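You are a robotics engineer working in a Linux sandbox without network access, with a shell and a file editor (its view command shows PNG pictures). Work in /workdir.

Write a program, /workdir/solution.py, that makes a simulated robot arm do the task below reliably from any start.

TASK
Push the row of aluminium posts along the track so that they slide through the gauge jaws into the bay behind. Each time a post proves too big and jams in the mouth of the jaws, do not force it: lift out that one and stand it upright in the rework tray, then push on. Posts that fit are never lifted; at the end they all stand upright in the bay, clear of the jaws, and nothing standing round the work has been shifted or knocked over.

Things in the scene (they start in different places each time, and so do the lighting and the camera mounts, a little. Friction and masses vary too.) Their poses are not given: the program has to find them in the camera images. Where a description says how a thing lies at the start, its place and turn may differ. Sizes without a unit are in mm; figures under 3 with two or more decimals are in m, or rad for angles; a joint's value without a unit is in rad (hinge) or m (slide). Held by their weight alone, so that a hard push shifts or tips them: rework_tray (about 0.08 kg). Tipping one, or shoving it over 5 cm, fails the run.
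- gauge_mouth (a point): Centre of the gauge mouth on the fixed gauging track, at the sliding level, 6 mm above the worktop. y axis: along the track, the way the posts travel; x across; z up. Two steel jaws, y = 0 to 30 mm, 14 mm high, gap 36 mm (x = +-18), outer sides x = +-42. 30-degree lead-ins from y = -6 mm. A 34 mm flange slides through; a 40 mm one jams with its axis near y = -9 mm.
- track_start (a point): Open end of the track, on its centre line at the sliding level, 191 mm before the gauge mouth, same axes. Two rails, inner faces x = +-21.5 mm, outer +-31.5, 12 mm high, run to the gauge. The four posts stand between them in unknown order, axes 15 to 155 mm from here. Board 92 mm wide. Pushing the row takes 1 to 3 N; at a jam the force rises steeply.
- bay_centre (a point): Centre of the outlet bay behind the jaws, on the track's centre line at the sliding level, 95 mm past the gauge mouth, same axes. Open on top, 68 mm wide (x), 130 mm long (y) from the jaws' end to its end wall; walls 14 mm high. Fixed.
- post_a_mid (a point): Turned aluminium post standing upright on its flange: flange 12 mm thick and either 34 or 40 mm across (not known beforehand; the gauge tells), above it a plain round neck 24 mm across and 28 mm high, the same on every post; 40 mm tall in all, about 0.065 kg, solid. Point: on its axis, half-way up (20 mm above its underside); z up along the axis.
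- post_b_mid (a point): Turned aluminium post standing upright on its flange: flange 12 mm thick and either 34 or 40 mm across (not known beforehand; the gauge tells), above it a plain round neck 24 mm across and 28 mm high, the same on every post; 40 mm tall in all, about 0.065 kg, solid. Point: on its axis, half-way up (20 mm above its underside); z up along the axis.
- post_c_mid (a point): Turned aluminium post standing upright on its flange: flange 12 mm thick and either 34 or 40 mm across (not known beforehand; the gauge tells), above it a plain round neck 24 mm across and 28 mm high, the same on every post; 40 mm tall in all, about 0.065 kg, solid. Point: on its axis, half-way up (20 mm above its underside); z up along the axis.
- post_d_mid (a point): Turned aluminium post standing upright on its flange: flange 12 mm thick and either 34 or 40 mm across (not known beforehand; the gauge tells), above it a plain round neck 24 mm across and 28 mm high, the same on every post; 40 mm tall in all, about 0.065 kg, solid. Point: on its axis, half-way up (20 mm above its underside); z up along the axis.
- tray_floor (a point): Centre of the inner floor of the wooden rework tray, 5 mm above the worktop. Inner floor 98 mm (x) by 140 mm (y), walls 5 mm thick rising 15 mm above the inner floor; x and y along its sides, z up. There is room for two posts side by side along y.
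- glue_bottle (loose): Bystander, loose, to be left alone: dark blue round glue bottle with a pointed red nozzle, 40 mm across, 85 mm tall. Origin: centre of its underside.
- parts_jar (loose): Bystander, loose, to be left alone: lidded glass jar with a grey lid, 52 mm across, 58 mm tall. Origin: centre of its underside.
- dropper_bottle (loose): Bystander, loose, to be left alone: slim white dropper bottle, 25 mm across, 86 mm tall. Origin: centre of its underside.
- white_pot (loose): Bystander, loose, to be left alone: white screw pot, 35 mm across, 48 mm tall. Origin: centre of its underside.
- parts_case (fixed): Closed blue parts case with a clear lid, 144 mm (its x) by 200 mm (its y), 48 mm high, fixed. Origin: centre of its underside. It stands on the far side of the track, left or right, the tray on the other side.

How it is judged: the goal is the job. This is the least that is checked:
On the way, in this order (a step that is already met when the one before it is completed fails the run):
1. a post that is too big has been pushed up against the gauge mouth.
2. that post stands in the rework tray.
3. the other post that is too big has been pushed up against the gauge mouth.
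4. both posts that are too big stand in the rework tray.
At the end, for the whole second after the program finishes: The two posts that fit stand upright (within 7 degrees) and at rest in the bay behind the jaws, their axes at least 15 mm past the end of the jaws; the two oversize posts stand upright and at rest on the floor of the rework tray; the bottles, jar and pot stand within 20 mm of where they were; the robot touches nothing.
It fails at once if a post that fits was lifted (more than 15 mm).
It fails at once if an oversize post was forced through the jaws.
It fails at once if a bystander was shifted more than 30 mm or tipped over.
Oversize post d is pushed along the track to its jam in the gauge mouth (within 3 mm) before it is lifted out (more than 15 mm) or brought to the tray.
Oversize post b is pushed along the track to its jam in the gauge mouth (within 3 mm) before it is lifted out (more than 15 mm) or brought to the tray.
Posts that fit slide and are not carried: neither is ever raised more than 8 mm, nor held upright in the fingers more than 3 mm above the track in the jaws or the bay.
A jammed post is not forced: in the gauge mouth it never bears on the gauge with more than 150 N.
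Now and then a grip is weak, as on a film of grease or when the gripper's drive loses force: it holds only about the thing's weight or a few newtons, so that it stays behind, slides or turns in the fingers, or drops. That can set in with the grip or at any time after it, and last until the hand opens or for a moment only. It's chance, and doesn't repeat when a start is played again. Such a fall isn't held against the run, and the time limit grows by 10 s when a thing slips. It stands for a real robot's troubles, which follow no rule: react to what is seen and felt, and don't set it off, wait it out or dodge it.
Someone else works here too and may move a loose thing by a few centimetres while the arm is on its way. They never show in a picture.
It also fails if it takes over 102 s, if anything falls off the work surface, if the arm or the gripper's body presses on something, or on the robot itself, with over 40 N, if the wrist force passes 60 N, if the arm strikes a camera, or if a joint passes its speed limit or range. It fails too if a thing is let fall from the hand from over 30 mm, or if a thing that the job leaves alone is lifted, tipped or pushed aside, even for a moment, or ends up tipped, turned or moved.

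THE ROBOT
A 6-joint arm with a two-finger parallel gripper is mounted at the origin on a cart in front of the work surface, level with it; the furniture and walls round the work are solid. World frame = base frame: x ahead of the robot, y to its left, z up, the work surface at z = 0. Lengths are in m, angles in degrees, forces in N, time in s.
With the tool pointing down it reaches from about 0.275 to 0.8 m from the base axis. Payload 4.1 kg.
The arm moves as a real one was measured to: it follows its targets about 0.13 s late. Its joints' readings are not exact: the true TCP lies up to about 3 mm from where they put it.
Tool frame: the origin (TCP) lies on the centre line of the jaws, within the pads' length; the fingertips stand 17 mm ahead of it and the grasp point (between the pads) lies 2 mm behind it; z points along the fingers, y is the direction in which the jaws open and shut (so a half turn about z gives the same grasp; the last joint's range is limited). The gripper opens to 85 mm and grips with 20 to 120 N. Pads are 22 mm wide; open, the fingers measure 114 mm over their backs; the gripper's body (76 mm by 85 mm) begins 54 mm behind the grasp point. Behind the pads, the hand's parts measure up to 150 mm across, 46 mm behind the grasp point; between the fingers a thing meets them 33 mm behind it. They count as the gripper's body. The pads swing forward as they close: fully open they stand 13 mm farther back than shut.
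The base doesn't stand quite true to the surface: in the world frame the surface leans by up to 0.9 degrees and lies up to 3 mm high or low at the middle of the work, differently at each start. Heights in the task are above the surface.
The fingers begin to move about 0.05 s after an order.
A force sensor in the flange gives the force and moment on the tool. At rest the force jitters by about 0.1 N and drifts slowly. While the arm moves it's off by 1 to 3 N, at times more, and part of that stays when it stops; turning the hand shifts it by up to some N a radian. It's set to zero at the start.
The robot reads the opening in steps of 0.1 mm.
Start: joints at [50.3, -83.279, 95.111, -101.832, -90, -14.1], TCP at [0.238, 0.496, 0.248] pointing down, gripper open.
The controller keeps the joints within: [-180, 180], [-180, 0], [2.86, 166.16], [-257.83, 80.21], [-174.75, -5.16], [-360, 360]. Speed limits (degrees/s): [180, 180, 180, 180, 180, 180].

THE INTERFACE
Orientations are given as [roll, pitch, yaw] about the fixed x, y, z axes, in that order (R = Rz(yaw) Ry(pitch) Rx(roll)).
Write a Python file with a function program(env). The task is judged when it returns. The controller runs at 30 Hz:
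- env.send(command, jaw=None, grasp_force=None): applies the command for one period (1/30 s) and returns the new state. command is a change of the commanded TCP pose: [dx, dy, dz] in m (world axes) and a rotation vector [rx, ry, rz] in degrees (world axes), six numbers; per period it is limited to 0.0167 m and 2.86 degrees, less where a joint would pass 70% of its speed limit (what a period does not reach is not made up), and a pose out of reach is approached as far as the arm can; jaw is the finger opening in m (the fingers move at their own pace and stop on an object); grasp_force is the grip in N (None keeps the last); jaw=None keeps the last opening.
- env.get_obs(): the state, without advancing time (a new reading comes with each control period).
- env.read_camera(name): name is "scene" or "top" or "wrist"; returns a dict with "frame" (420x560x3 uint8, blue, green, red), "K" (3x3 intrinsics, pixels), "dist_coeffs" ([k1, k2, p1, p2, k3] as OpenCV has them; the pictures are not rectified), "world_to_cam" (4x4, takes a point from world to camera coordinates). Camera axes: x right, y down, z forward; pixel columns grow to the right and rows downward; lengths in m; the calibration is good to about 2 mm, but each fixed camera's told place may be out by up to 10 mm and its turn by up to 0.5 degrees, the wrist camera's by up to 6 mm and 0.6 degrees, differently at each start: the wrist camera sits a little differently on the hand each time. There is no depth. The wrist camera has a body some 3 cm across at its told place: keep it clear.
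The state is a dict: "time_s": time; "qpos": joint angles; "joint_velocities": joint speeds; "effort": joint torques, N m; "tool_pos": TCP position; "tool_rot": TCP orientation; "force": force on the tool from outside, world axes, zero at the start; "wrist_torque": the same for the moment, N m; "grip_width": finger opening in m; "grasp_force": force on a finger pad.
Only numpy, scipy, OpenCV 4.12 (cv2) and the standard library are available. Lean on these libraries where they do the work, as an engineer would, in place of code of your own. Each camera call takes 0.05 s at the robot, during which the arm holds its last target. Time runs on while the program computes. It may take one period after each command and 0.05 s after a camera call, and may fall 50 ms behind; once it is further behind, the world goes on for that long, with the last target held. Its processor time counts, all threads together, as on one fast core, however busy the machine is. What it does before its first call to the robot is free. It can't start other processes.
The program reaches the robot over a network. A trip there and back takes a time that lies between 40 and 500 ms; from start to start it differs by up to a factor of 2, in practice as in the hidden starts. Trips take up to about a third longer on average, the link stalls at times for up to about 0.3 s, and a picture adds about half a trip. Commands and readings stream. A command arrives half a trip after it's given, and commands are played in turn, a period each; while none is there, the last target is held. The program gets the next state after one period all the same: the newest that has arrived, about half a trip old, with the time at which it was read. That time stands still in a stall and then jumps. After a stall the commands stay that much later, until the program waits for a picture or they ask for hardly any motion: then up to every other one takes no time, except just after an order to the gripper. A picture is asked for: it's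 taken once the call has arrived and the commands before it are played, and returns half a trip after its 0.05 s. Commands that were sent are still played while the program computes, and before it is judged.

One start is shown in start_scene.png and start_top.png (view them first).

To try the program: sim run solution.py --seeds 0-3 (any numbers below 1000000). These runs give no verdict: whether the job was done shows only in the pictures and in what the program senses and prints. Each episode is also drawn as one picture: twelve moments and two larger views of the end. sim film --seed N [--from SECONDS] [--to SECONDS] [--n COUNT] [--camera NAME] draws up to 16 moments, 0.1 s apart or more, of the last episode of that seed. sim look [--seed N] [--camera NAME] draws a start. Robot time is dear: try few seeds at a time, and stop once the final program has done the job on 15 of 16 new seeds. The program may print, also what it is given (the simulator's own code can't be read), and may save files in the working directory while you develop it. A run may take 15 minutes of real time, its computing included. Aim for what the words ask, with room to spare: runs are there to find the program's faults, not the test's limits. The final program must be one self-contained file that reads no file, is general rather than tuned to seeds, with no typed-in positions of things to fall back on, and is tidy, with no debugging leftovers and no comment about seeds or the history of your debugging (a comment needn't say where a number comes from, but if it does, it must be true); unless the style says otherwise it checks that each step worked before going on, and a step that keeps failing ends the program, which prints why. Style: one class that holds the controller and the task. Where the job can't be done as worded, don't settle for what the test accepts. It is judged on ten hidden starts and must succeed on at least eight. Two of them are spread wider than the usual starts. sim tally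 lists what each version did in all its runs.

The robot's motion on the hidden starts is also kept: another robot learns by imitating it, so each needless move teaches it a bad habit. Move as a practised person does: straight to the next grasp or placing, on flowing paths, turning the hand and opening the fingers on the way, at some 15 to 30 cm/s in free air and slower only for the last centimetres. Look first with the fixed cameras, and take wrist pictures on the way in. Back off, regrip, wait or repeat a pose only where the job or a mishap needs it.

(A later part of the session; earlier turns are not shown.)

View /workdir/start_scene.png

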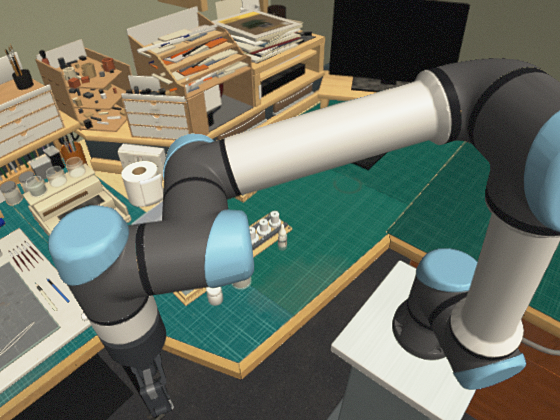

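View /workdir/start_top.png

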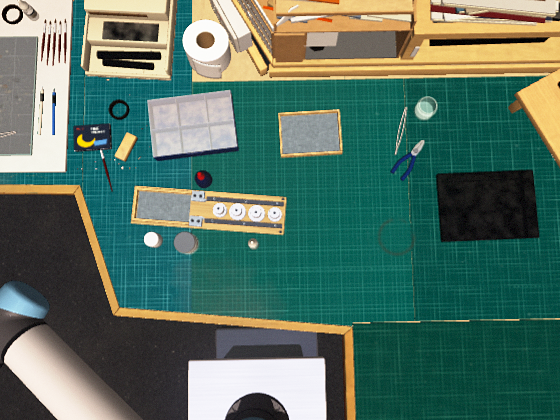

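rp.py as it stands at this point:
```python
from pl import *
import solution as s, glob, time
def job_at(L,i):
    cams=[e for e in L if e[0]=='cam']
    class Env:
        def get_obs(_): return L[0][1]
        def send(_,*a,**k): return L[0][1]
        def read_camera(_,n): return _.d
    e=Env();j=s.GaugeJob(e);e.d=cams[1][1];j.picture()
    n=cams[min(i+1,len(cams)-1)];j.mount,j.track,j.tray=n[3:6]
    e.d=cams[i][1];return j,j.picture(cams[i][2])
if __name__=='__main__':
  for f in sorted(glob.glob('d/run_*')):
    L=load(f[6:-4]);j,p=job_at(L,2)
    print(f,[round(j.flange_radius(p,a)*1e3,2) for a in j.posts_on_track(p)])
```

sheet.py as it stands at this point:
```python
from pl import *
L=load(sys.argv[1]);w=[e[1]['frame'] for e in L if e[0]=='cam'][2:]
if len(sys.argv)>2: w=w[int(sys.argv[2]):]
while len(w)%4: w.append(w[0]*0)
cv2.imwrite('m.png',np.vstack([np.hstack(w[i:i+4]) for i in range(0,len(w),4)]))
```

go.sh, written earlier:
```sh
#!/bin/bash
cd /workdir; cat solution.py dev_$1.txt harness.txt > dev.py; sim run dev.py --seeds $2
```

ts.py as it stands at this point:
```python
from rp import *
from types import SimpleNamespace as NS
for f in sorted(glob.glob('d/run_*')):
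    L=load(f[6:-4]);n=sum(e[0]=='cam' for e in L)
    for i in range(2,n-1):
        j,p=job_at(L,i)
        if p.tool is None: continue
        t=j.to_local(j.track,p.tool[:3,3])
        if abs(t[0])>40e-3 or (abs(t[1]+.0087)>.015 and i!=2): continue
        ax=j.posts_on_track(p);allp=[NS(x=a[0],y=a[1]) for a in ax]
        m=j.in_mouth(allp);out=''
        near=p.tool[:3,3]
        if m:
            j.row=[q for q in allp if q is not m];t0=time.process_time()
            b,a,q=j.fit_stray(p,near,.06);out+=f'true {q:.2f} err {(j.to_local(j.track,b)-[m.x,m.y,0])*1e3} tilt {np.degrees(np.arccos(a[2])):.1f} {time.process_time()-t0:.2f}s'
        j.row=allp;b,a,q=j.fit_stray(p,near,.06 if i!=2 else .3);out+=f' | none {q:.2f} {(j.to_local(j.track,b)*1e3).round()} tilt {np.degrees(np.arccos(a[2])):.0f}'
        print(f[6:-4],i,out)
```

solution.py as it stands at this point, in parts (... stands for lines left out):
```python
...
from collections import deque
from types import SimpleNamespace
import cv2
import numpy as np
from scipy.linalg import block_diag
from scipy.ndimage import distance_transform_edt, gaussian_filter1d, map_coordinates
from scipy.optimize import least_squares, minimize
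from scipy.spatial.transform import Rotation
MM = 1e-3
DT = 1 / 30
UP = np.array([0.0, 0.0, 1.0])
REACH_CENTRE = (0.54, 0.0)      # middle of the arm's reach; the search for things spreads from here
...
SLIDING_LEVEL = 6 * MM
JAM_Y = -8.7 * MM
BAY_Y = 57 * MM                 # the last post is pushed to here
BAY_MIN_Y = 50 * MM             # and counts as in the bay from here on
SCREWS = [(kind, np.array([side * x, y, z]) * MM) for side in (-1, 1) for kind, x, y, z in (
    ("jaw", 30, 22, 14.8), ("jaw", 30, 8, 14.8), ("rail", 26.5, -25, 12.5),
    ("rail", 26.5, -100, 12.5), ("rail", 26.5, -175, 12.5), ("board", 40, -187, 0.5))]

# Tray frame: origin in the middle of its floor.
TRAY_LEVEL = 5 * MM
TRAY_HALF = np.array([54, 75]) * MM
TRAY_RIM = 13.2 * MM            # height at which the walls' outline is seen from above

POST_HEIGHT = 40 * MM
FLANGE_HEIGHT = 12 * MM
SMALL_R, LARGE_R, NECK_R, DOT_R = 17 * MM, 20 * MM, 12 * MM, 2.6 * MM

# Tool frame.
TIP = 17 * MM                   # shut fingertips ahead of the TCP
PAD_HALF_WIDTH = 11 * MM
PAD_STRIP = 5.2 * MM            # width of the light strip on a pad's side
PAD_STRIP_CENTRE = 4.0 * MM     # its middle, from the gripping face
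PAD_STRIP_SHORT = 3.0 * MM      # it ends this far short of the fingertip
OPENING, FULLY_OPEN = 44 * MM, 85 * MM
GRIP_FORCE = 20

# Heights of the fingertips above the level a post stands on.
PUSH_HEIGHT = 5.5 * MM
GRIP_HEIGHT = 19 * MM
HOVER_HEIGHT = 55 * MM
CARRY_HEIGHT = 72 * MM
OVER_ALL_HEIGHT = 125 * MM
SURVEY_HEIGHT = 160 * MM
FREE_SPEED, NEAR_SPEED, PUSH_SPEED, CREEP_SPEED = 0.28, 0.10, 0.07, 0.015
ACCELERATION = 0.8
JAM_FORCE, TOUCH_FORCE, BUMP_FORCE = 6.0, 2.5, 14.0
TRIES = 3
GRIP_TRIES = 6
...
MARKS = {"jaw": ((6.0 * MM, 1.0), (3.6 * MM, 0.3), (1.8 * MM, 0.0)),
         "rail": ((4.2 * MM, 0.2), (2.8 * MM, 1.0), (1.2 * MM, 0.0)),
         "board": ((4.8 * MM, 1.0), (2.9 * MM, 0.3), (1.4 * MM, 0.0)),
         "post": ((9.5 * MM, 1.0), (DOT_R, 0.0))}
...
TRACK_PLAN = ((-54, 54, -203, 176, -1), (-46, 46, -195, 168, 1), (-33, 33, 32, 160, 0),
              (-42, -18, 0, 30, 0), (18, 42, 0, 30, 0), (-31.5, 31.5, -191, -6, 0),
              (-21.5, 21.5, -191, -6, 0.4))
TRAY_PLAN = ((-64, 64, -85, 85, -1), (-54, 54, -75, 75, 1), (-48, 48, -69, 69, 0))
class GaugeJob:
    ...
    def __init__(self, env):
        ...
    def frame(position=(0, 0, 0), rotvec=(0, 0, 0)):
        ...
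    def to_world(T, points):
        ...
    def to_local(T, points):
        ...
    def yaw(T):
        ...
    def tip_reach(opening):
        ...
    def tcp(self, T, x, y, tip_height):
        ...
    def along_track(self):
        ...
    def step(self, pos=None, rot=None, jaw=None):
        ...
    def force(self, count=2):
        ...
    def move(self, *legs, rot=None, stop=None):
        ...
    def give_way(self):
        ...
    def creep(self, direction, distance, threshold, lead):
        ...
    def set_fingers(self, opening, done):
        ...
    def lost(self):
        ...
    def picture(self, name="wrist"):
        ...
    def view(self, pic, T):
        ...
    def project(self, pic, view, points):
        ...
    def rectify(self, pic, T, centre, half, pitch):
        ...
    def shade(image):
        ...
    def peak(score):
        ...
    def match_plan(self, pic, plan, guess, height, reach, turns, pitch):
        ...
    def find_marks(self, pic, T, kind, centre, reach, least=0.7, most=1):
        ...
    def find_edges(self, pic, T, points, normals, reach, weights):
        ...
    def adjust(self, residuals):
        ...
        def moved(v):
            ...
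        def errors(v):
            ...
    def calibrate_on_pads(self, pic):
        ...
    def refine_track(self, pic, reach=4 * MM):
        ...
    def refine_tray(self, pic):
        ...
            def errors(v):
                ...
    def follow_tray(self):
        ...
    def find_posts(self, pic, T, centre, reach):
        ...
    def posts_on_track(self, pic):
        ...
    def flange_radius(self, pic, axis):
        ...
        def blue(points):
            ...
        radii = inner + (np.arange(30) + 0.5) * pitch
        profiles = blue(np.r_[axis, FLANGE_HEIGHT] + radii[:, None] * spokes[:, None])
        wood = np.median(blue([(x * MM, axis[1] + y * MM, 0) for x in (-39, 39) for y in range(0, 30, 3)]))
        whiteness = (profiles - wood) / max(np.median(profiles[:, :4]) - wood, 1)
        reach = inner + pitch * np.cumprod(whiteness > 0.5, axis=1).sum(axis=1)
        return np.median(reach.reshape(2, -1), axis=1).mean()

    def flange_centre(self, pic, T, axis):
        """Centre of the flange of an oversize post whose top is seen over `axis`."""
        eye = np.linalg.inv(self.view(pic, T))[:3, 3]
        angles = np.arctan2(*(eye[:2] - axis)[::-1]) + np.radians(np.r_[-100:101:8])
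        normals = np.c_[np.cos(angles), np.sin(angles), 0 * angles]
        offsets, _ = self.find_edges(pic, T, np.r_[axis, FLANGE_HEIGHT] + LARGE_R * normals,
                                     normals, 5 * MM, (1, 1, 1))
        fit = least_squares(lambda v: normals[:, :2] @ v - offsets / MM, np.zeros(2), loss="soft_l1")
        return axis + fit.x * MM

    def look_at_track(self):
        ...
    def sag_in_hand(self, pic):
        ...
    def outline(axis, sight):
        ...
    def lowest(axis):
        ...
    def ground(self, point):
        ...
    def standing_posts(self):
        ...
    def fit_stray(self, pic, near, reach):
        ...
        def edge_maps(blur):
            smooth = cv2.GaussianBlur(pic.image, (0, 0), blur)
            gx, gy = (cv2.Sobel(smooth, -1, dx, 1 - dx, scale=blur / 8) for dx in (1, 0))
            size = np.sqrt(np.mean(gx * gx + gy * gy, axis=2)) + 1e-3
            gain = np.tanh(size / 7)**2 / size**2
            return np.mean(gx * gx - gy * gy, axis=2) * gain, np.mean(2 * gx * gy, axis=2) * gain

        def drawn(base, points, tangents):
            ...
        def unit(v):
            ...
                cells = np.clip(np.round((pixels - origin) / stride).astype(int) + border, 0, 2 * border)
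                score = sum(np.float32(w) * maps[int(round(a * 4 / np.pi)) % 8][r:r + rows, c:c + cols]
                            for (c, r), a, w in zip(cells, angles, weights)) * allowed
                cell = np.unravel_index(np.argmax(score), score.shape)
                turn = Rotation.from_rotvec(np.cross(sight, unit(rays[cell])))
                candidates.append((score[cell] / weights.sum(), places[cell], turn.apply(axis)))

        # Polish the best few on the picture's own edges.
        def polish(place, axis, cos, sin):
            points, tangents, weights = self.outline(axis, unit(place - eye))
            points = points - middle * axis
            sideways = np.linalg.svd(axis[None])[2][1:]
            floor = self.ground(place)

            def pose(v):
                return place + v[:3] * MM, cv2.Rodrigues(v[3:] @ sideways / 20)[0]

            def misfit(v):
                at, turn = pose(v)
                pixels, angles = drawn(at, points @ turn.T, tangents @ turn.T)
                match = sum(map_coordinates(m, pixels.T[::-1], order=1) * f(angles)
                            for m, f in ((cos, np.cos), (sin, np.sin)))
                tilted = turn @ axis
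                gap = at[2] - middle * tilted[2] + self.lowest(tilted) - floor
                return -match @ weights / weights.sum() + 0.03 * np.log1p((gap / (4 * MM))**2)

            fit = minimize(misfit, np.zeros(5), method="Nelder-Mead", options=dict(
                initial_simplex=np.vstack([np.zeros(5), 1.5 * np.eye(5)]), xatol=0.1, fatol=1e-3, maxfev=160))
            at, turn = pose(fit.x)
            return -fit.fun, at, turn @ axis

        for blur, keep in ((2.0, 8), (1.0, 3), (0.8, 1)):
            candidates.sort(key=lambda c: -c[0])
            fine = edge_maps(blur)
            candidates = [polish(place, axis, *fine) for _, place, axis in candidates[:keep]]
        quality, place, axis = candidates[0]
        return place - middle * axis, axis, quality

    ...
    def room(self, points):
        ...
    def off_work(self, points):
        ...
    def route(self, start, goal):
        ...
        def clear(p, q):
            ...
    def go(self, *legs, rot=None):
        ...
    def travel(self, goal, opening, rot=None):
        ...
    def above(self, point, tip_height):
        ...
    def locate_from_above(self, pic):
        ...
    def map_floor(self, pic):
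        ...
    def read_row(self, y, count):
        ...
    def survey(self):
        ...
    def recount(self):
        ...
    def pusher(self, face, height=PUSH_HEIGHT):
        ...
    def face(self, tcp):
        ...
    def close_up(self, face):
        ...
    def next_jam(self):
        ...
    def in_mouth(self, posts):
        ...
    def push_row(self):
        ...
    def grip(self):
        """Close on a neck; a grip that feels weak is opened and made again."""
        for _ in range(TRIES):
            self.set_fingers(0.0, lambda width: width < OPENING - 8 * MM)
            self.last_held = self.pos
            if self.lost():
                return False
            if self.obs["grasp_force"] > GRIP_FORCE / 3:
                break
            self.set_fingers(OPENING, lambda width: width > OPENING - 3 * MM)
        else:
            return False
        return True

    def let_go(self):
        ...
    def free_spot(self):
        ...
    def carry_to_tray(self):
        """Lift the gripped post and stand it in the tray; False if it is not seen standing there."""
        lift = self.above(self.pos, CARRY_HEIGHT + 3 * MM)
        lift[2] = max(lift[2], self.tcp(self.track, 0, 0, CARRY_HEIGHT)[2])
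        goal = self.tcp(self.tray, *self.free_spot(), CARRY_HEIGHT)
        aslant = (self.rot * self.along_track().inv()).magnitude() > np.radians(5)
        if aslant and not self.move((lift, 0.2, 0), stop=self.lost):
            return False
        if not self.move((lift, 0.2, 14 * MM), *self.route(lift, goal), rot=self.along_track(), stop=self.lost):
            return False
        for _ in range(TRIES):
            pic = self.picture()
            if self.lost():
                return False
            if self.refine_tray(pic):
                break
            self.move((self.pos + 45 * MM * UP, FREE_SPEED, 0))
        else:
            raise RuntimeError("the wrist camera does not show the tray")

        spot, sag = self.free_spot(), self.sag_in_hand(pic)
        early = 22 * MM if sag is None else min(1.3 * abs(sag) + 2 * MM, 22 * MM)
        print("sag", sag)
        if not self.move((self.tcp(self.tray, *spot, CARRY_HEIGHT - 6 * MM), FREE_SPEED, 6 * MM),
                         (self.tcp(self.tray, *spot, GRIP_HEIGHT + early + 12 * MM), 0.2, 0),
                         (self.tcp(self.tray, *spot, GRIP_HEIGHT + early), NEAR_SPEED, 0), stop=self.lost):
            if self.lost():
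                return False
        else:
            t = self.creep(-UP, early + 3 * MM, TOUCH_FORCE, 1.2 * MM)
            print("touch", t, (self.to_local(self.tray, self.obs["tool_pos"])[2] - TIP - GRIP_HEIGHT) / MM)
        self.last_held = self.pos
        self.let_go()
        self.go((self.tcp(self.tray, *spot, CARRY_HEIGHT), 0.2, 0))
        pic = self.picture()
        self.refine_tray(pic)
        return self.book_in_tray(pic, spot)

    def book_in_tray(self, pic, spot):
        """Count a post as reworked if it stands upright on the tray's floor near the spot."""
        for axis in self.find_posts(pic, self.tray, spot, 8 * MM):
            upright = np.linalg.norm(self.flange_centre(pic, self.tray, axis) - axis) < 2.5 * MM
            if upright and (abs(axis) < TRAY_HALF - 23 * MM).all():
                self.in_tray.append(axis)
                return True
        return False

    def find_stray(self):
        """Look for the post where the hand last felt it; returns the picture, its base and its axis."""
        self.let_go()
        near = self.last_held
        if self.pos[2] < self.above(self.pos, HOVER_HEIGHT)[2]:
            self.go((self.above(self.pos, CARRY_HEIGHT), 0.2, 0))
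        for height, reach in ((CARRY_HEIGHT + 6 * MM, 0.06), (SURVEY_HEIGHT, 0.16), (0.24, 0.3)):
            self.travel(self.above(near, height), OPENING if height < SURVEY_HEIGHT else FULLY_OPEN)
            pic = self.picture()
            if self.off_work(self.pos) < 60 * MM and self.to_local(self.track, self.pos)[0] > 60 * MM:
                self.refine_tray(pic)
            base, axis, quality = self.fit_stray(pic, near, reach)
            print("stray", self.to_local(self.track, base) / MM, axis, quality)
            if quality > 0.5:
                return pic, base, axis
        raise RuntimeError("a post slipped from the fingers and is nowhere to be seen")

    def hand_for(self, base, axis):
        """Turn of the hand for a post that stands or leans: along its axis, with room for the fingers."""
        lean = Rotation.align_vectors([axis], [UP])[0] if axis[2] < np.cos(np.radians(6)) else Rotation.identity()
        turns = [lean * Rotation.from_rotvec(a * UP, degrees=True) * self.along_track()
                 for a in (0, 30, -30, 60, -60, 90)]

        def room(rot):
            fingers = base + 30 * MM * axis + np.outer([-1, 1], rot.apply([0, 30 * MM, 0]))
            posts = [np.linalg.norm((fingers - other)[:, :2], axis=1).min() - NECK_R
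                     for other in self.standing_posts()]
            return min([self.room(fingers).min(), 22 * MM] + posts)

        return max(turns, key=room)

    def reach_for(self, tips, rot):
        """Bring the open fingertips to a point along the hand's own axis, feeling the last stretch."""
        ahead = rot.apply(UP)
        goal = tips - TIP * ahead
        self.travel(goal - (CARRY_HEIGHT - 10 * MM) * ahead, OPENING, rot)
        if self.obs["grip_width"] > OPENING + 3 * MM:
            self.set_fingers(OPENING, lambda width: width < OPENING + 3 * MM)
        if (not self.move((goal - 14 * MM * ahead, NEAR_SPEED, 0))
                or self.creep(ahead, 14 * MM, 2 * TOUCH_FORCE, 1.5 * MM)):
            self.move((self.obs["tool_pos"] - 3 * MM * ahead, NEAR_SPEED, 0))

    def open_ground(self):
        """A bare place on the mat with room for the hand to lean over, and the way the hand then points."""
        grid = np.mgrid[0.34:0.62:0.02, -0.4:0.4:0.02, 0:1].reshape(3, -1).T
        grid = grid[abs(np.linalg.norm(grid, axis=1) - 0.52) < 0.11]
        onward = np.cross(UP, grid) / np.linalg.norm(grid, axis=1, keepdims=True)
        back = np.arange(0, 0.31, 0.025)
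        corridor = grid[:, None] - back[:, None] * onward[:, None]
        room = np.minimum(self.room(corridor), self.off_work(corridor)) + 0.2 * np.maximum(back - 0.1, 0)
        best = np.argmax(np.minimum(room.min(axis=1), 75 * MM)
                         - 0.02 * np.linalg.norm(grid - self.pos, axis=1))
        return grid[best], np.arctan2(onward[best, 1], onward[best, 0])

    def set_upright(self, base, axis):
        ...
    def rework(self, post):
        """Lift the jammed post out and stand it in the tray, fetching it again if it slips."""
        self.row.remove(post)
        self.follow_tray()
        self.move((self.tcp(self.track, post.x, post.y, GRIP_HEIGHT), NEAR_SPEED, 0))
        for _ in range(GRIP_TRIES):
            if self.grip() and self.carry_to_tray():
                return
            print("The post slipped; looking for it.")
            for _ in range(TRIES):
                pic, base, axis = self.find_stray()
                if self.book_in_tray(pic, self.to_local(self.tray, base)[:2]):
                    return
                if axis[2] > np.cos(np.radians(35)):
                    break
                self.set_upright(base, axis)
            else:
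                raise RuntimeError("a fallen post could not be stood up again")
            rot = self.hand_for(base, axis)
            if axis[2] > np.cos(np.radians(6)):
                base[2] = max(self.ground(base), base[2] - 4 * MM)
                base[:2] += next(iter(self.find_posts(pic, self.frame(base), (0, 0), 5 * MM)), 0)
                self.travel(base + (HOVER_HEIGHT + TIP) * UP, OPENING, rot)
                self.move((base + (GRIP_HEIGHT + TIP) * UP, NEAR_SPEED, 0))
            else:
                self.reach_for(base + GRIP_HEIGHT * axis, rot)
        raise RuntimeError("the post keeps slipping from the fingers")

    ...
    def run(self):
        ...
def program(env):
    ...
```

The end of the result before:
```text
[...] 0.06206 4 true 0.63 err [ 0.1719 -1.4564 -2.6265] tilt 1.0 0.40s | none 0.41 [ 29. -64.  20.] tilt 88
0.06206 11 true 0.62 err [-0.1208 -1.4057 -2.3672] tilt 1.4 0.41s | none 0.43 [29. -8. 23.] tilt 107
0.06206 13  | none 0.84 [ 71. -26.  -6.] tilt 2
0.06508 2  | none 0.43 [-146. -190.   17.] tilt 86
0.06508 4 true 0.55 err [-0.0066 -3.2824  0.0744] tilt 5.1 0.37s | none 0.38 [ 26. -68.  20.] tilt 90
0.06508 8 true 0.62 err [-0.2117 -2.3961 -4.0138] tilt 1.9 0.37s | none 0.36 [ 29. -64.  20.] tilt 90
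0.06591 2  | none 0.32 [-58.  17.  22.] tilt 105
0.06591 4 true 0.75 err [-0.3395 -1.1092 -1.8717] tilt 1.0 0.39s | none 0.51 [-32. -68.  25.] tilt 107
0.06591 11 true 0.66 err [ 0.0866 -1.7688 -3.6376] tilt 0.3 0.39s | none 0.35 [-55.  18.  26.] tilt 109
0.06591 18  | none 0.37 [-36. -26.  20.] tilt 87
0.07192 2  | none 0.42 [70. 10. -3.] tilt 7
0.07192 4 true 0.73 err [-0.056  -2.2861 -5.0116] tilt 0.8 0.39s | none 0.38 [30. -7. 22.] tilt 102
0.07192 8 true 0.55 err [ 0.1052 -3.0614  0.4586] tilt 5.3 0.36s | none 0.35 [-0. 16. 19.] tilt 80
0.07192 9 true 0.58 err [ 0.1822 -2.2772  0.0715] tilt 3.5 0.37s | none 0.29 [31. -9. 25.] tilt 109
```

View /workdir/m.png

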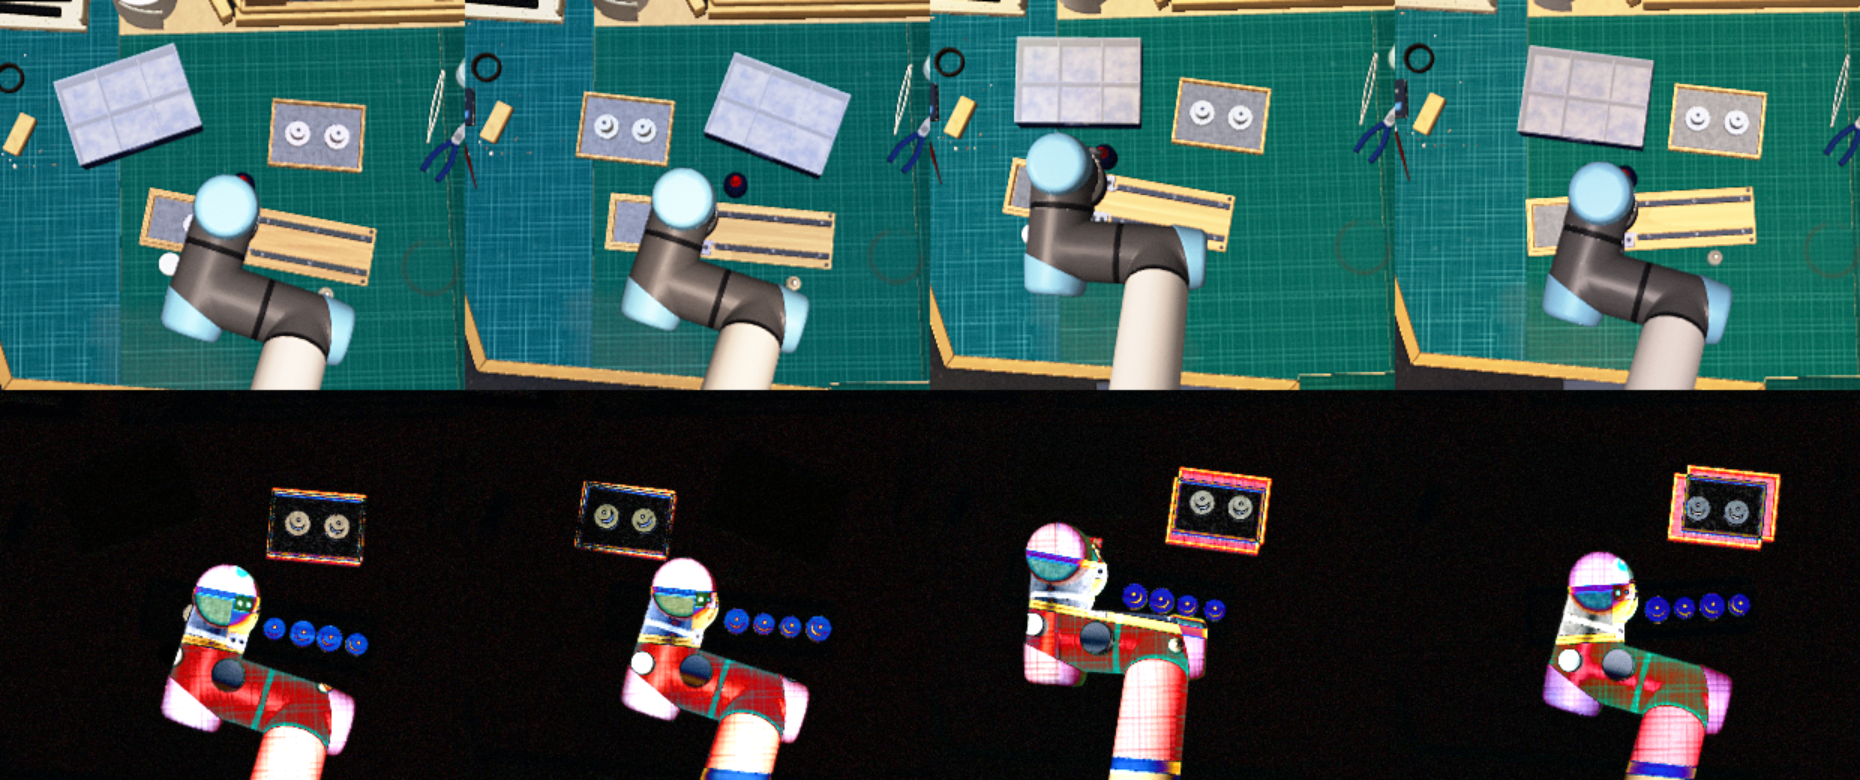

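```bash
cd /workdir; cat > ed.py <<'E'
s=open('solution.py').read()
def rep(a,b):
    global s
    assert s.count(a)==1,a
    s=s.replace(a,b)
def between(a,b,new):
    global s
    i=s.index(a);j=s.index(b,i);s=s[:i]+new+s[j:]
def save(): open('solution.py','w').write(s)
E
python3 - <<'E'
from ed import *
rep('''        # Polish the best few on the picture's own edges.
''','''        # Polish the best few on the picture's own edges; what they enclose must be bright metal.
        metal = np.float32((pic.image.min(axis=2) > 150) & (abs(self.shade(pic.image)) < 0.4))

''')
rep('''            return -fit.fun, at, turn @ axis
''','''            inside = self.project(pic, view, at + 0.75 * points @ turn.T)
            bright = map_coordinates(metal, inside.T[::-1], order=0).mean()
            return -fit.fun * min(bright / 0.6, 1), at, turn @ axis
''')
rep('''    def book_in_tray(self, pic, spot):''','''    def book_in_tray(self, pic, spot):''')
rep('''            upright = np.linalg.norm(self.flange_centre(pic, self.tray, axis) - axis) < 2.5 * MM
            if upright and (abs(axis) < TRAY_HALF - 23 * MM).all():''','''            if self.is_upright(pic, self.tray, axis) and (abs(axis) < TRAY_HALF - 23 * MM).all():''')
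rep('''    def flange_centre(self, pic, T, axis):
        """Centre of the flange of an oversize post whose top is seen over `axis`."""''','''    def is_upright(self, pic, T, axis):
        """Whether the flange of an oversize post lies right under its top, which is seen over `axis`."""''')
rep("        return axis + fit.x * MM\n","        print('upright', fit.x.round(2))\n        return np.linalg.norm(fit.x) * MM < 2.5 * MM\n")
rep('''            base, axis, quality = self.fit_stray(pic, near, reach)
''','''            for x, y in self.posts_on_track(pic):
                unbooked = all(abs(post.y - y) > 25 * MM for post in self.row)
                if unbooked and y < 0 and self.is_upright(pic, self.track, np.array([x, y])):
                    return pic, self.to_world(self.track, (x, y, 0)), UP
            base, axis, quality = self.fit_stray(pic, near, reach)
''')
between("    def hand_for","    def reach_for",'''    def hand_for(self, base, axis):
        """Turn of the hand for a post that stands or leans: along its axis, with room for the fingers."""
        lean = Rotation.align_vectors([axis], [UP])[0]
        turns = [lean * Rotation.from_rotvec(angle * UP, degrees=True) * self.along_track()
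                 for angle in (0, 30, -30, 60, -60, 90)]

        def room(rot):
            fingers, knuckles = (base + 30 * MM * axis + np.outer([-out, out], rot.apply([0, 1, 0]))
                                 for out in (30 * MM, 45 * MM))
            posts = [np.linalg.norm((fingers - other)[:, :2], axis=1).min() - NECK_R
                     for other in self.standing_posts()]
            return min(22 * MM, *self.room(fingers), *self.room(knuckles) + 8 * MM, *posts)

        return max(turns, key=room)

''')
between("            rot = self.hand_for(base, axis)\n",'        raise RuntimeError("the post keeps','''            if axis[2] > np.cos(np.radians(8)):
                base[2] = max(self.ground(base), base[2] - 4 * MM)
                base[:2] += next(iter(self.find_posts(pic, self.frame(base), (0, 0), 5 * MM)), 0)
                self.travel(base + (HOVER_HEIGHT + TIP) * UP, OPENING, self.hand_for(base, UP))
                self.move((base + (GRIP_HEIGHT + TIP) * UP, NEAR_SPEED, 0))
            else:
                self.reach_for(base + GRIP_HEIGHT * axis, self.hand_for(base, axis))
''')
rep("1.3 * abs(sag) + 2 * MM","1.3 * abs(sag) + 2.5 * MM")
save()
E
sed -i "s/            j.row=\[q for q in allp if q is not m\];/            j.is_upright(p,j.track,np.array([m.x,m.y]));j.row=[q for q in allp if q is not m];/" ts.py; python3 ts.py
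python3 - <<'E'
from rp import *
for k,i in(('0.06206',6),('0.06591',6),('0.06591',13),('0.06591',14),('0.06591',7)):
    j,p=job_at(load(k),i);print(j.fit_stray(p,p.tool[:3,3],.16)[1:])
E
```

```text
0.05789 2  | none 0.26 [  29. -142.   20.] tilt 86
upright [-0.03 -0.21]
0.05789 4 true 0.70 err [-0.2934 -1.1238 -1.4738] tilt 0.9 0.38s | none 0.32 [-28. -68.  20.] tilt 88
upright [ 0.01 -0.19]
0.05789 8 true 0.72 err [ 0.1211 -1.8502 -2.9754] tilt 0.5 0.37s | none 0.32 [40. 25. 22.] tilt 104
0.06188 2  | none 0.26 [ -31. -140.   20.] tilt 96
upright [-0.28 -0.14]
0.06188 4 true 0.77 err [ 0.0121 -1.9642 -3.8631] tilt 0.4 0.36s | none 0.37 [ -1. -79.  14.] tilt 53
0.06206 2  | none 0.41 [ 141. -145.   27.] tilt 117
upright [-0.12 -0.34]
0.06206 4 true 0.63 err [ 0.1719 -1.4564 -2.6265] tilt 1.0 0.36s | none 0.33 [29. -8. 23.] tilt 107
upright [-0.08 -0.59]
0.06206 11 true 0.62 err [-0.1208 -1.4057 -2.3672] tilt 1.4 0.39s | none 0.43 [29. -8. 23.] tilt 107
0.06206 13  | none 0.84 [ 71. -26.  -6.] tilt 2
0.06508 2  | none 0.09 [55. 19. 22.] tilt 102
upright [-0.05 -0.14]
0.06508 4 true 0.55 err [-0.0066 -3.2824  0.0744] tilt 5.1 0.36s | none 0.32 [ 26. -68.  20.] tilt 90
upright [-0.06 -0.39]
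0.06508 8 true 0.62 err [-0.2117 -2.3961 -4.0138] tilt 1.9 0.38s | none 0.33 [-30.  -9.  22.] tilt 104
0.06591 2  | none 0.16 [-2. 10. 21.] tilt 98
upright [-0.12 -0.07]
0.06591 4 true 0.75 err [-0.3395 -1.1092 -1.8717] tilt 1.0 0.38s | none 0.44 [30. -9. 19.] tilt 104
upright [-0.26 -0.11]
0.06591 11 true 0.66 err [ 0.0866 -1.7688 -3.6376] tilt 0.3 0.40s | none 0.31 [29. -8. 22.] tilt 106
0.06591 18  | none 0.37 [30. -7. 21.] tilt 102
0.07192 2  | none 0.16 [-57.  16.  21.] tilt 105
upright [ 0.02 -0.2 ]
0.07192 4 true 0.73 err [-0.056  -2.2861 -5.0116] tilt 0.8 0.37s | none 0.38 [30. -7. 22.] tilt 102
upright [ 0.07 -1.21]
0.07192 8 true 0.55 err [ 0.1052 -3.0614  0.4586] tilt 5.3 0.37s | none 0.35 [-0. 16. 19.] tilt 80
upright [ 0.28 -0.69]
0.07192 9 true 0.58 err [ 0.1822 -2.2772  0.0715] tilt 3.5 0.39s | none 0.27 [31. -9. 25.] tilt 109
(array([ 0.0115, -0.0036,  0.9999]), np.float64(0.7684715671573313))
(array([-0.9644,  0.0166, -0.2641]), np.float64(0.731544376707831))
(array([-0.9375,  0.2012, -0.2841]), np.float64(0.8050032636721682))
(array([-0.933 ,  0.2035, -0.2967]), np.float64(0.8065584289762914))
(array([0.0185, 0.0054, 0.9998]), np.float64(0.827617076180348))
```

```bash
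cd /workdir; sed -i 's/quality > 0.5:/quality > 0.54:/' solution.py
cp dev_drop.txt dev_d2.txt; echo "MODES=[('t',-.022),('x',.0012)]" >> dev_d2.txt;  ./go.sh d2 6-7
cat > dev_blind.txt <<'E'
class Dev(GaugeJob):
    def flange_radius(self,pic,axis): return 0.0185
E
./go.sh blind 8
```

```text
seed 6: ran (62.06 s, 1.48 s of it while the program computed)
  peaks (forces smoothed over 0.04 s; joint_speed as a share of its limit): {'wrist_N': 15.78, 'joint_speed': 0.37}
  printed:
    radii [17.   19.88 19.88 16.88]
    [(np.float64(-170.2), 0.017), (np.float64(-126.8), 0.02), (np.float64(-81.9), 0.02), (np.float64(-38.8), 0.017)]
    follow 0.9084551930427551 [-0.05443815 -0.13121723  0.        ]
    forced drop t -0.022 12.6667
    The post slipped; looking for it.
    stray [224.69342235 186.66060592  -0.85078719] [0.00160118 0.00432623 0.99998936] 0.7314792112154601
    upright [-0.24 -0.33]
    follow 0.8958070278167725 [ 0.20239686 -0.25024965  0.        ]
    forced drop x 0.0012 22.4
    The post slipped; looking for it.
    stray [-0.22284076  6.44254058 18.33833982] [ 0.0209087  -0.99649513  0.0809956 ] 0.5908594315037423
    stray [   7.81803403 -286.61298916   -6.57804124] [0.01928175 0.02527036 0.99949468] 0.8276286749050509
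    upright [-0.33 -0.67]
    sag 0.001269902485746996
    touch True 2.0284856004998444
    upright [-0.31 -0.39]
    Done: 2 posts stand in the bay and 2 in the rework tray.
    mount [-0.9 -2.3  4.4] log 0.09767
seed 7: ran (18.52 s, 1.42 s of it while the program computed)
  peaks (forces smoothed over 0.04 s; joint_speed as a share of its limit): {'wrist_N': 10.09, 'joint_speed': 0.29}
  printed:
    radii [19.75 19.62 16.88 16.88]
    [(np.float64(-169.2), 0.02), (np.float64(-125.7), 0.02), (np.float64(-82.6), 0.017), (np.float64(-39.6), 0.017)]
    follow 0.8868336081504822 [-0.16342233  0.2414307   0.        ]
    forced drop t -0.022 12.2667
    The post slipped; looking for it.
    stray [ 224.06500262 -156.72181806   21.22112697] [ 0.99189435  0.05736847 -0.11337751] 0.4071336731556483
    stray [ 282.37222564 -149.76653324   18.89077137] [0.9566955  0.28630722 0.05255366] 0.40376781409882734
    stray [ 276.80137941 -150.3085027    24.60943353] [ 0.96914912  0.09628857 -0.22688871] 0.4784833335411945
    Stopped: a post slipped from the fingers and is nowhere to be seen
    mount [-1.1  2.   1.1] log 0.09357
seed 6 drawn, picture: /workdir/pics/film_12_6.png
seed 7 drawn, picture: /workdir/pics/film_12_7.png
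2 run
seed 8: ran (43.23 s, 0.21 s of it while the program computed)
  peaks (forces smoothed over 0.04 s; joint_speed as a share of its limit): {'wrist_N': 16.74, 'joint_speed': 0.32}; upsets: ['rework_tray was moved 16 mm at 14.6 s']
  printed:
    radii [18.5 18.5 18.5 18.5]
    [(np.float64(-169.5), 0.02), (np.float64(-126.4), 0.02), (np.float64(-82.6), 0.02), (np.float64(-38.8), 0.02)]
    follow 0.8368607759475708 [-0.0134701  -0.14778592  0.        ]
    sag 0.0010018603966717218
    touch True -0.5160047231841692
    upright [-0.12 -0.35]
    follow 0.7964361906051636 [ 0.96264547 -0.85927912  0.        ]
    sag 0.0006542588585077167
    touch True -0.596961543243419
    upright [-0.15 -0.35]
    Done: 2 posts stand in the bay and 2 in the rework tray.
    mount [0.6 2.1 1.3] log 0.07498
seed 8 drawn, picture: /workdir/pics/film_13_8.png
1 run
```

```bash
cd /workdir; python3 sheet.py 0.09357 4; cp m.png m2.png; python3 sheet.py 0.09767 7
```

View /workdir/m2.png

View /workdir/m.png

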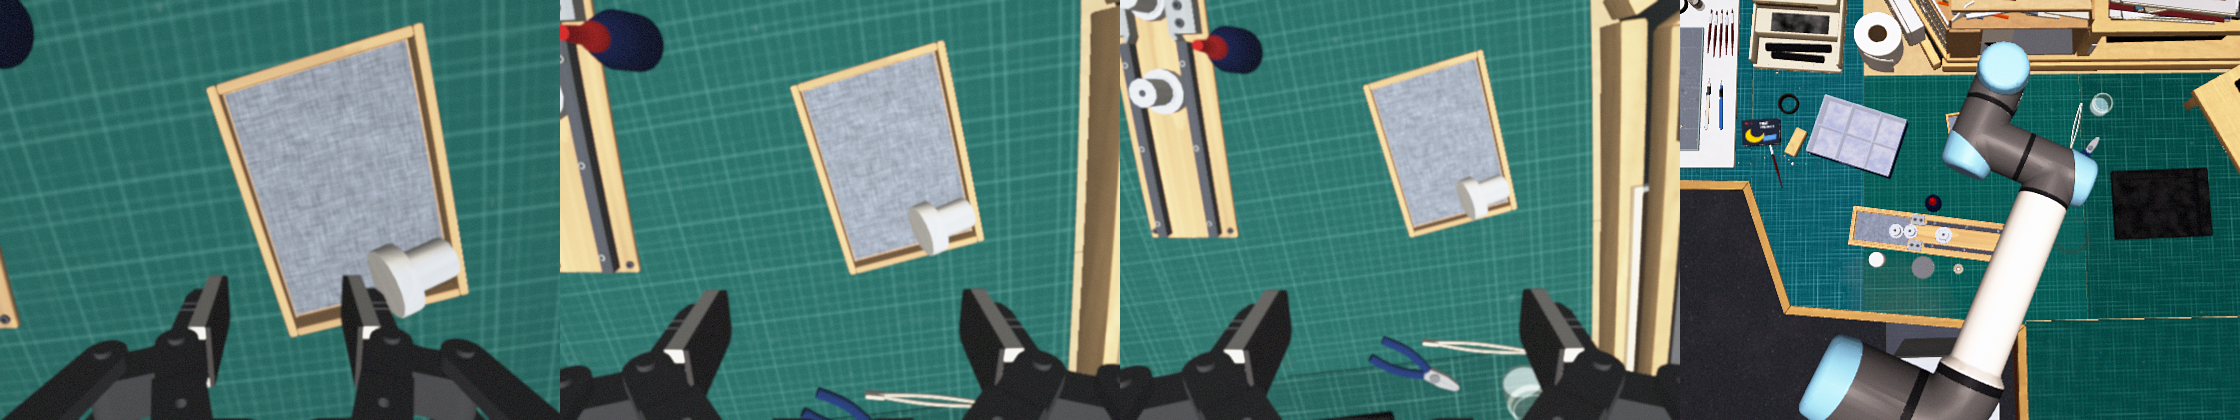

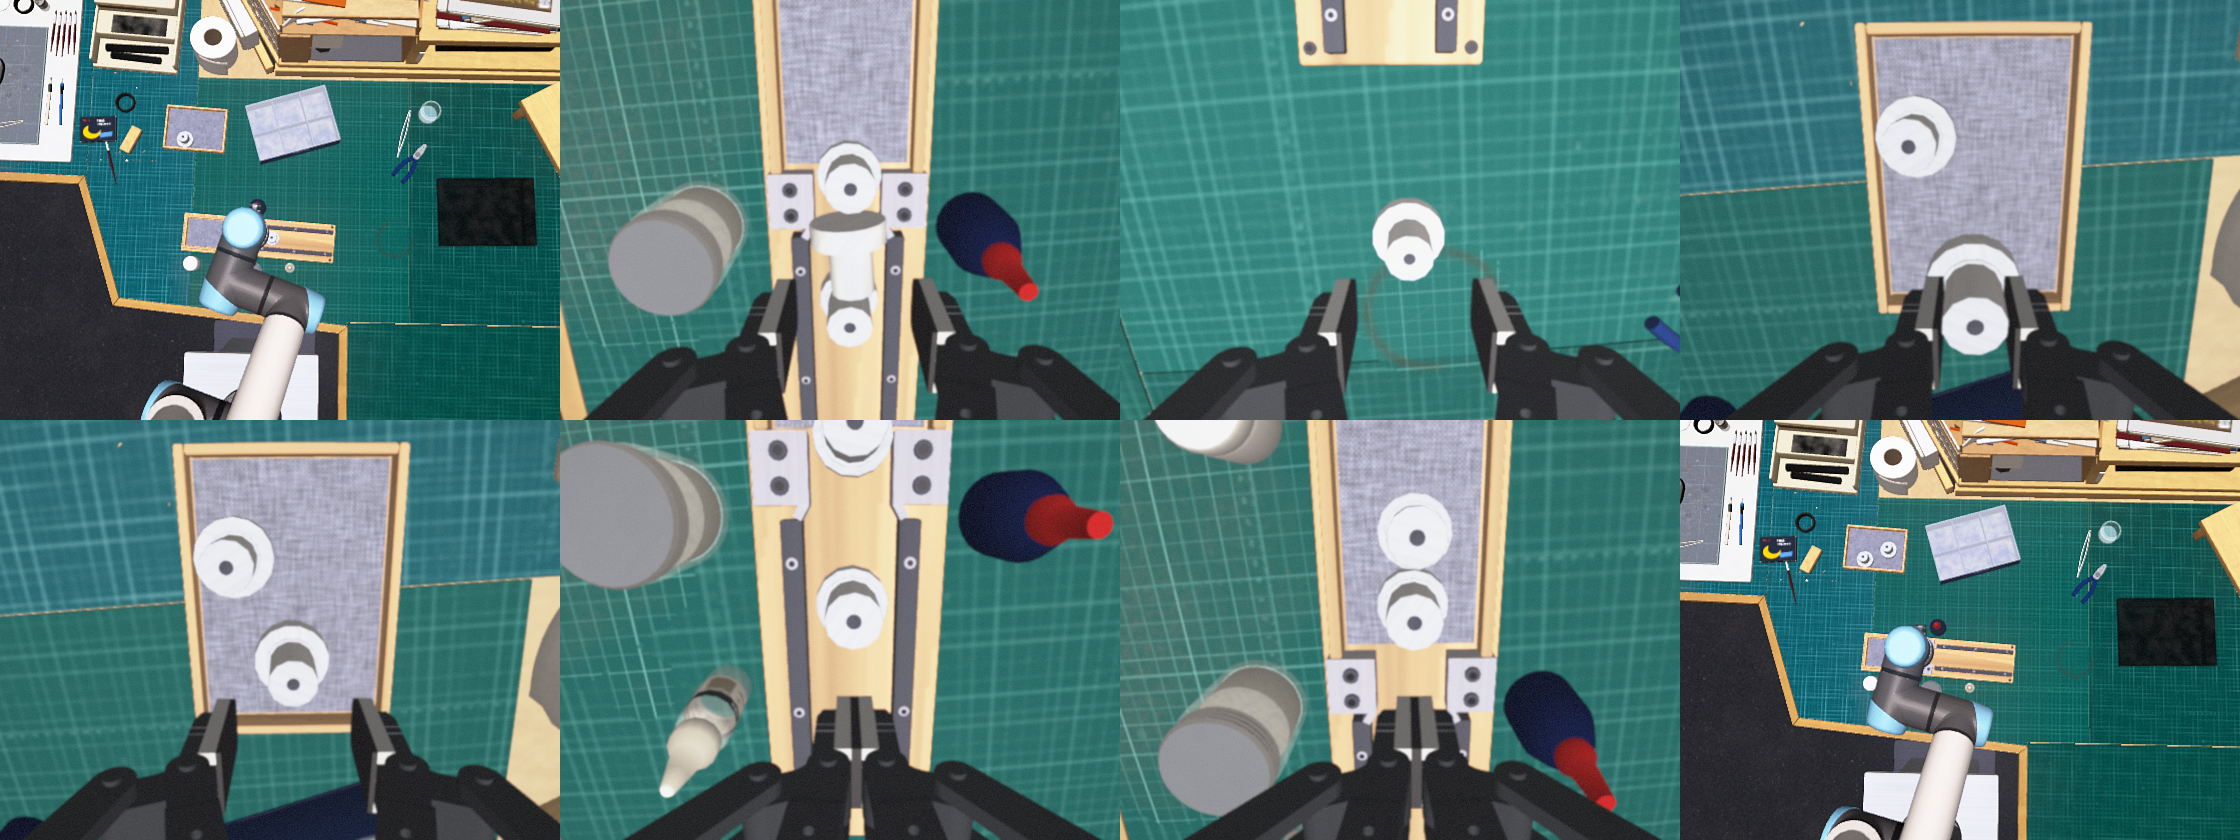

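```bash
cd /workdir; cat > t2.py <<'E'
from rp import *
from types import SimpleNamespace as NS
import importlib,re
src=open('solution.py').read()
ims=[]
for c in (7,4.5,3):
    exec(src.replace('np.tanh(size / 7)',f'np.tanh(size / {c})'),s.__dict__)
    o=[];row=[]
    for k,i in(('0.09357',6),('0.09357',7),('0.09357',8),('0.09767',10),('0.06591',6),('0.06591',13)):
        j,p=job_at(load(k),i)
        if k=='0.09767': j.row=[NS(x=0,y=.028),NS(x=0,y=-.046)]
        b,a,q=j.fit_stray(p,p.tool[:3,3],.16);o.append(round(q,2))
        v=j.view(p,np.eye(4));eye=np.linalg.inv(v)[:3,3];pts=j.project(p,v,b+j.outline(a,(b-eye)/np.linalg.norm(b-eye))[0])
        c0=np.clip((pts.mean(0)-60).astype(int),0,[440,300]);im=cv2.resize(p.image[c0[1]:c0[1]+120,c0[0]:c0[0]+120].astype(np.uint8),None,fx=2.5,fy=2.5)
        for u in pts: cv2.circle(im,tuple(((u-c0+.5)*2.5).astype(int)),1,(0,0,255))
        row.append(im)
    ims.append(np.hstack(row));f=[]
    for k,i in(('0.06206',2),('0.06206',11),('0.06591',4),('0.07192',4),('0.05789',8),('0.06591',18),('0.09357',2),('0.09767',2)):
        j,p=job_at(load(k),i);j.row=[NS(x=a[0],y=a[1]) for a in j.posts_on_track(p)]
        f.append(round(j.fit_stray(p,p.tool[:3,3],.06 if i!=2 else .3)[2],2))
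    print(c,np.array(o),np.array(f))
cv2.imwrite('m.png',np.vstack(ims))
E
python3 t2.py
```

View /workdir/m.png

```text
7 [0.38 0.4  0.48 0.59 0.73 0.81] [0.41 0.43 0.44 0.38 0.32 0.37 0.12 0.27]
4.5 [0.5  0.6  0.55 0.66 0.77 0.87] [0.48 0.38 0.5  0.41 0.36 0.36 0.26 0.31]
3 [0.45 0.65 0.62 0.69 0.79 0.89] [0.   0.48 0.52 0.47 0.38 0.36 0.32 0.38]
```

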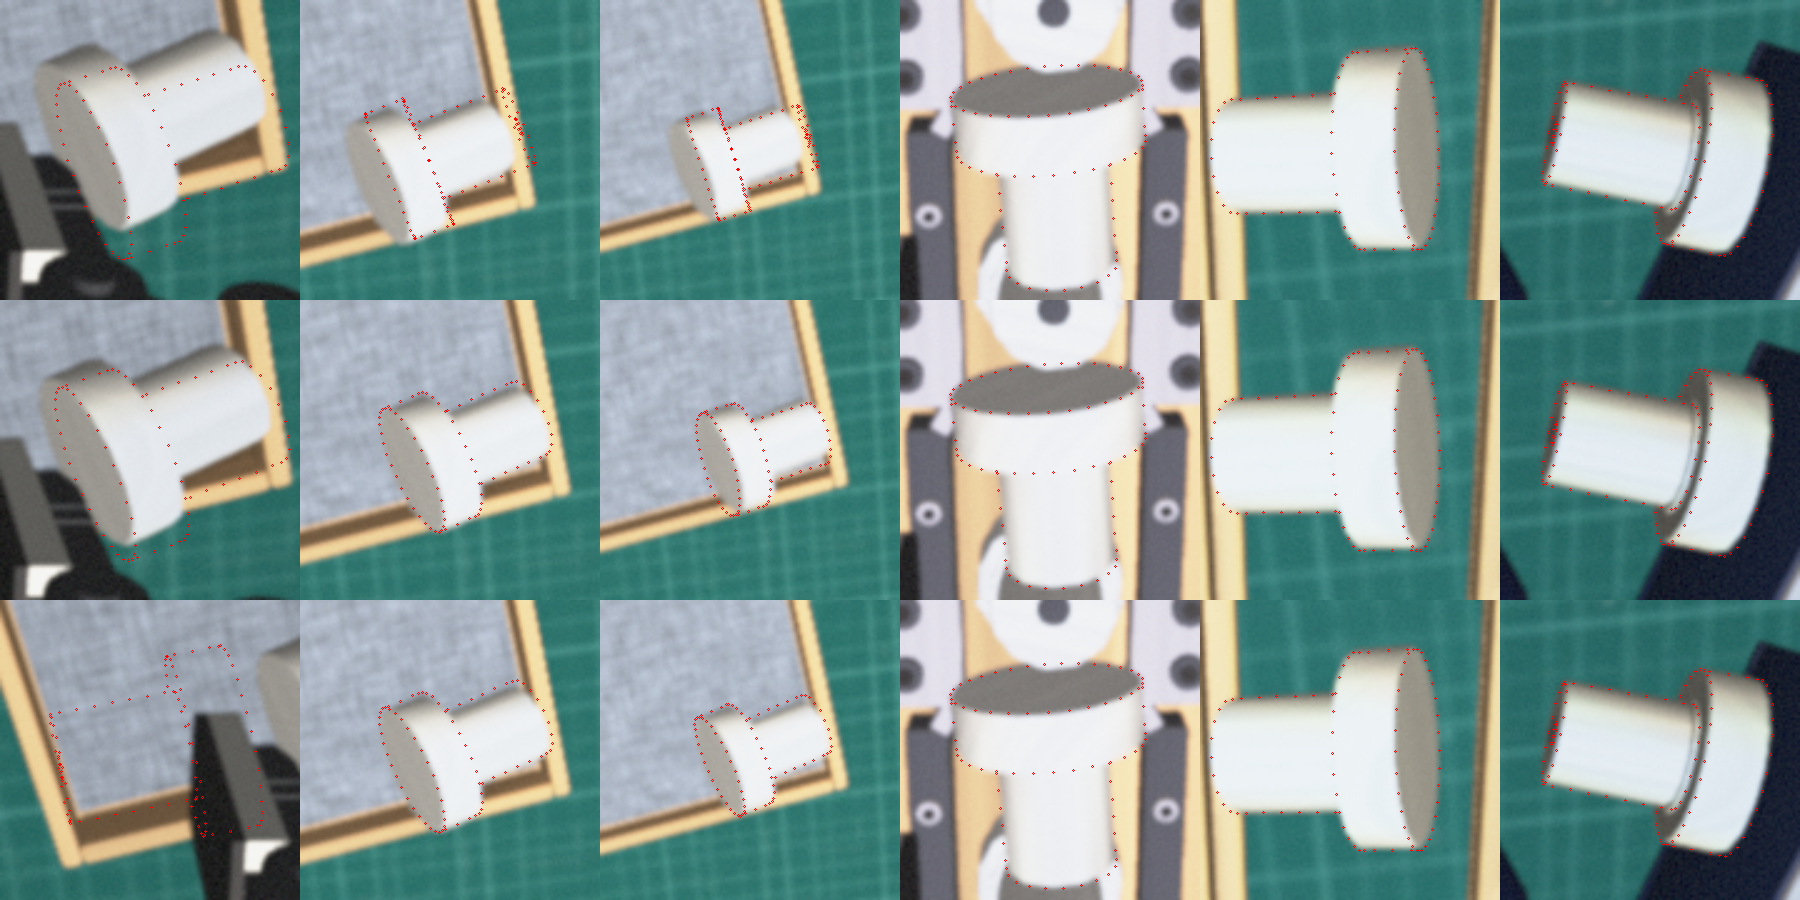

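```bash
cd /workdir; python3 - <<'E'
from ed import *
rep("np.tanh(size / 7)","np.tanh(size / 4)")
rep("((2.0, 8), (1.0, 3), (0.8, 1))","((2.0, 12), (1.0, 4), (0.8, 1))")
rep("for height, reach in ((CARRY_HEIGHT + 6 * MM, 0.06), (SURVEY_HEIGHT, 0.16), (0.24, 0.3)):",
"for height, reach, least in ((CARRY_HEIGHT + 6 * MM, 0.06, 0.6), (SURVEY_HEIGHT, 0.16, 0.55),\n                                     (0.24, 0.3, 0.5)):")
rep("quality > 0.54","quality > least")
rep("PAD_HALF_WIDTH = 11 * MM\n","PAD_HALF_WIDTH = 11 * MM\nPAD_THICKNESS = 6.6 * MM\n")
between("    def reach_for","    def open_ground",'''    def on_ridge(self, points):
        """Which points lie over a wall of the tray or the bay, a rail or a jaw."""
        past_floor = (abs(self.to_local(self.tray, points)[:, :2]) - TRAY_HALF).max(axis=1)
        x, y, _ = self.to_local(self.track, points).T / MM
        return np.any([(-5 * MM < past_floor) & (past_floor < 0)]
                      + [(a < abs(x)) & (abs(x) < b) & (c < y) & (y < d) for a, b, c, d in RIDGES], axis=0)

    def reach_for(self, tips, rot):
        """Bring the fingertips round a neck along the hand's own axis, feeling the last stretch.

        Where a wall is in a finger's way, the hand comes in off centre or less open.
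        """
        wide, across, ahead = rot.as_matrix().T

        def blocked(choice):
            opening, shift = choice
            return self.on_ridge([tips + x * wide + (shift + side * (opening / 2 + y)) * across
                                  for x in np.linspace(-1, 1, 5) * PAD_HALF_WIDTH
                                  for y in np.linspace(0, PAD_THICKNESS + MM, 4) for side in (-1, 1)]).sum()

        choices = [(OPENING, shift * MM) for shift in (0, 3, -3, 6, -6, 9, -9)] + [(27 * MM, 0)]
        opening, shift = min(choices, key=blocked)
        print("reach", opening, shift, blocked((opening, shift)))
        goal = tips + shift * across - TIP * ahead
        self.travel(goal - (CARRY_HEIGHT - 10 * MM) * ahead, opening, rot)
        if self.obs["grip_width"] > opening + 3 * MM:
            self.set_fingers(opening, lambda width: width < opening + 3 * MM)
        if (not self.move((goal - 22 * MM * ahead, NEAR_SPEED, 0))
                or self.creep(ahead, 22 * MM, 2 * TOUCH_FORCE, 1.8 * MM)):
            print("touched", (self.obs["tool_pos"] - goal) @ ahead / MM)
            self.move((self.obs["tool_pos"] - 1.5 * MM * ahead, NEAR_SPEED, 0))

''')
rep('''            self.set_fingers(0.0, lambda width: width < OPENING - 8 * MM)
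''','''            before = self.obs["grip_width"]
            self.set_fingers(0.0, lambda width: width < before - 1.5 * MM)
''')
rep('''            if self.obs["grasp_force"] > GRIP_FORCE / 3:
                break
            self.set_fingers(OPENING, lambda width: width > OPENING - 3 * MM)
        else:
            return False
        return True
''','''            if self.obs["grasp_force"] > GRIP_FORCE / 3:
                return True
            self.set_fingers(before, lambda width: width > before - 1.5 * MM)
        return False
''')
rep('''
# Tray frame:''','''# Rails, jaws and the bay's walls, in mm: (least |x|, greatest |x|, y0, y1).
RIDGES = ((21.5, 31.5, -191, 0), (18, 42, 0, 30), (34, 40, 30, 166), (-1, 40, 160, 166))

# Tray frame:''')
save()
E
./go.sh d2 7
```

```text
seed 7: ran (60.51 s, 1.64 s of it while the program computed)
  peaks (forces smoothed over 0.04 s; joint_speed as a share of its limit): {'wrist_N': 10.41, 'joint_speed': 0.39}
  printed:
    radii [19.75 19.75 16.75 16.88]
    [(np.float64(-169.2), 0.02), (np.float64(-125.7), 0.02), (np.float64(-82.6), 0.017), (np.float64(-39.6), 0.017)]
    follow 0.8861863613128662 [-0.16804607  0.23461262  0.        ]
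    forced drop t -0.022 12.25
    The post slipped; looking for it.
    stray [ 213.65655578 -158.69287518   20.71080899] [ 0.99168811 -0.07229424  0.10643422] 0.3744455205893376
    stray [ 276.92143174 -132.13543906   20.2602297 ] [ 0.96324748 -0.09658489  0.25065047] 0.6807203315111364
    reach 0.044 -0.003 3
    stray [  17.38036268 -268.90775473   -4.76134813] [0.01004922 0.01950075 0.99975934] 0.8515815392621854
    upright [-0.43 -1.61]
    sag 0.0014170740132281683
    touch True 1.4659296767190084
    upright [ 0.01 -0.18]
    follow 0.8930457234382629 [ 0.31051278 -2.10195732  0.        ]
    forced drop x 0.0012 46.5667
    The post slipped; looking for it.
    upright [-0.29  0.07]
    upright [-0.24  0.21]
    sag 0.0004651560062722945
    touch True 0.5227268323231803
    upright [0.08 0.04]
    Done: 2 posts stand in the bay and 2 in the rework tray.
    mount [-1.2  2.1  1. ] log 0.09357
seed 7 drawn, picture: /workdir/pics/film_14_7.png
1 run
```

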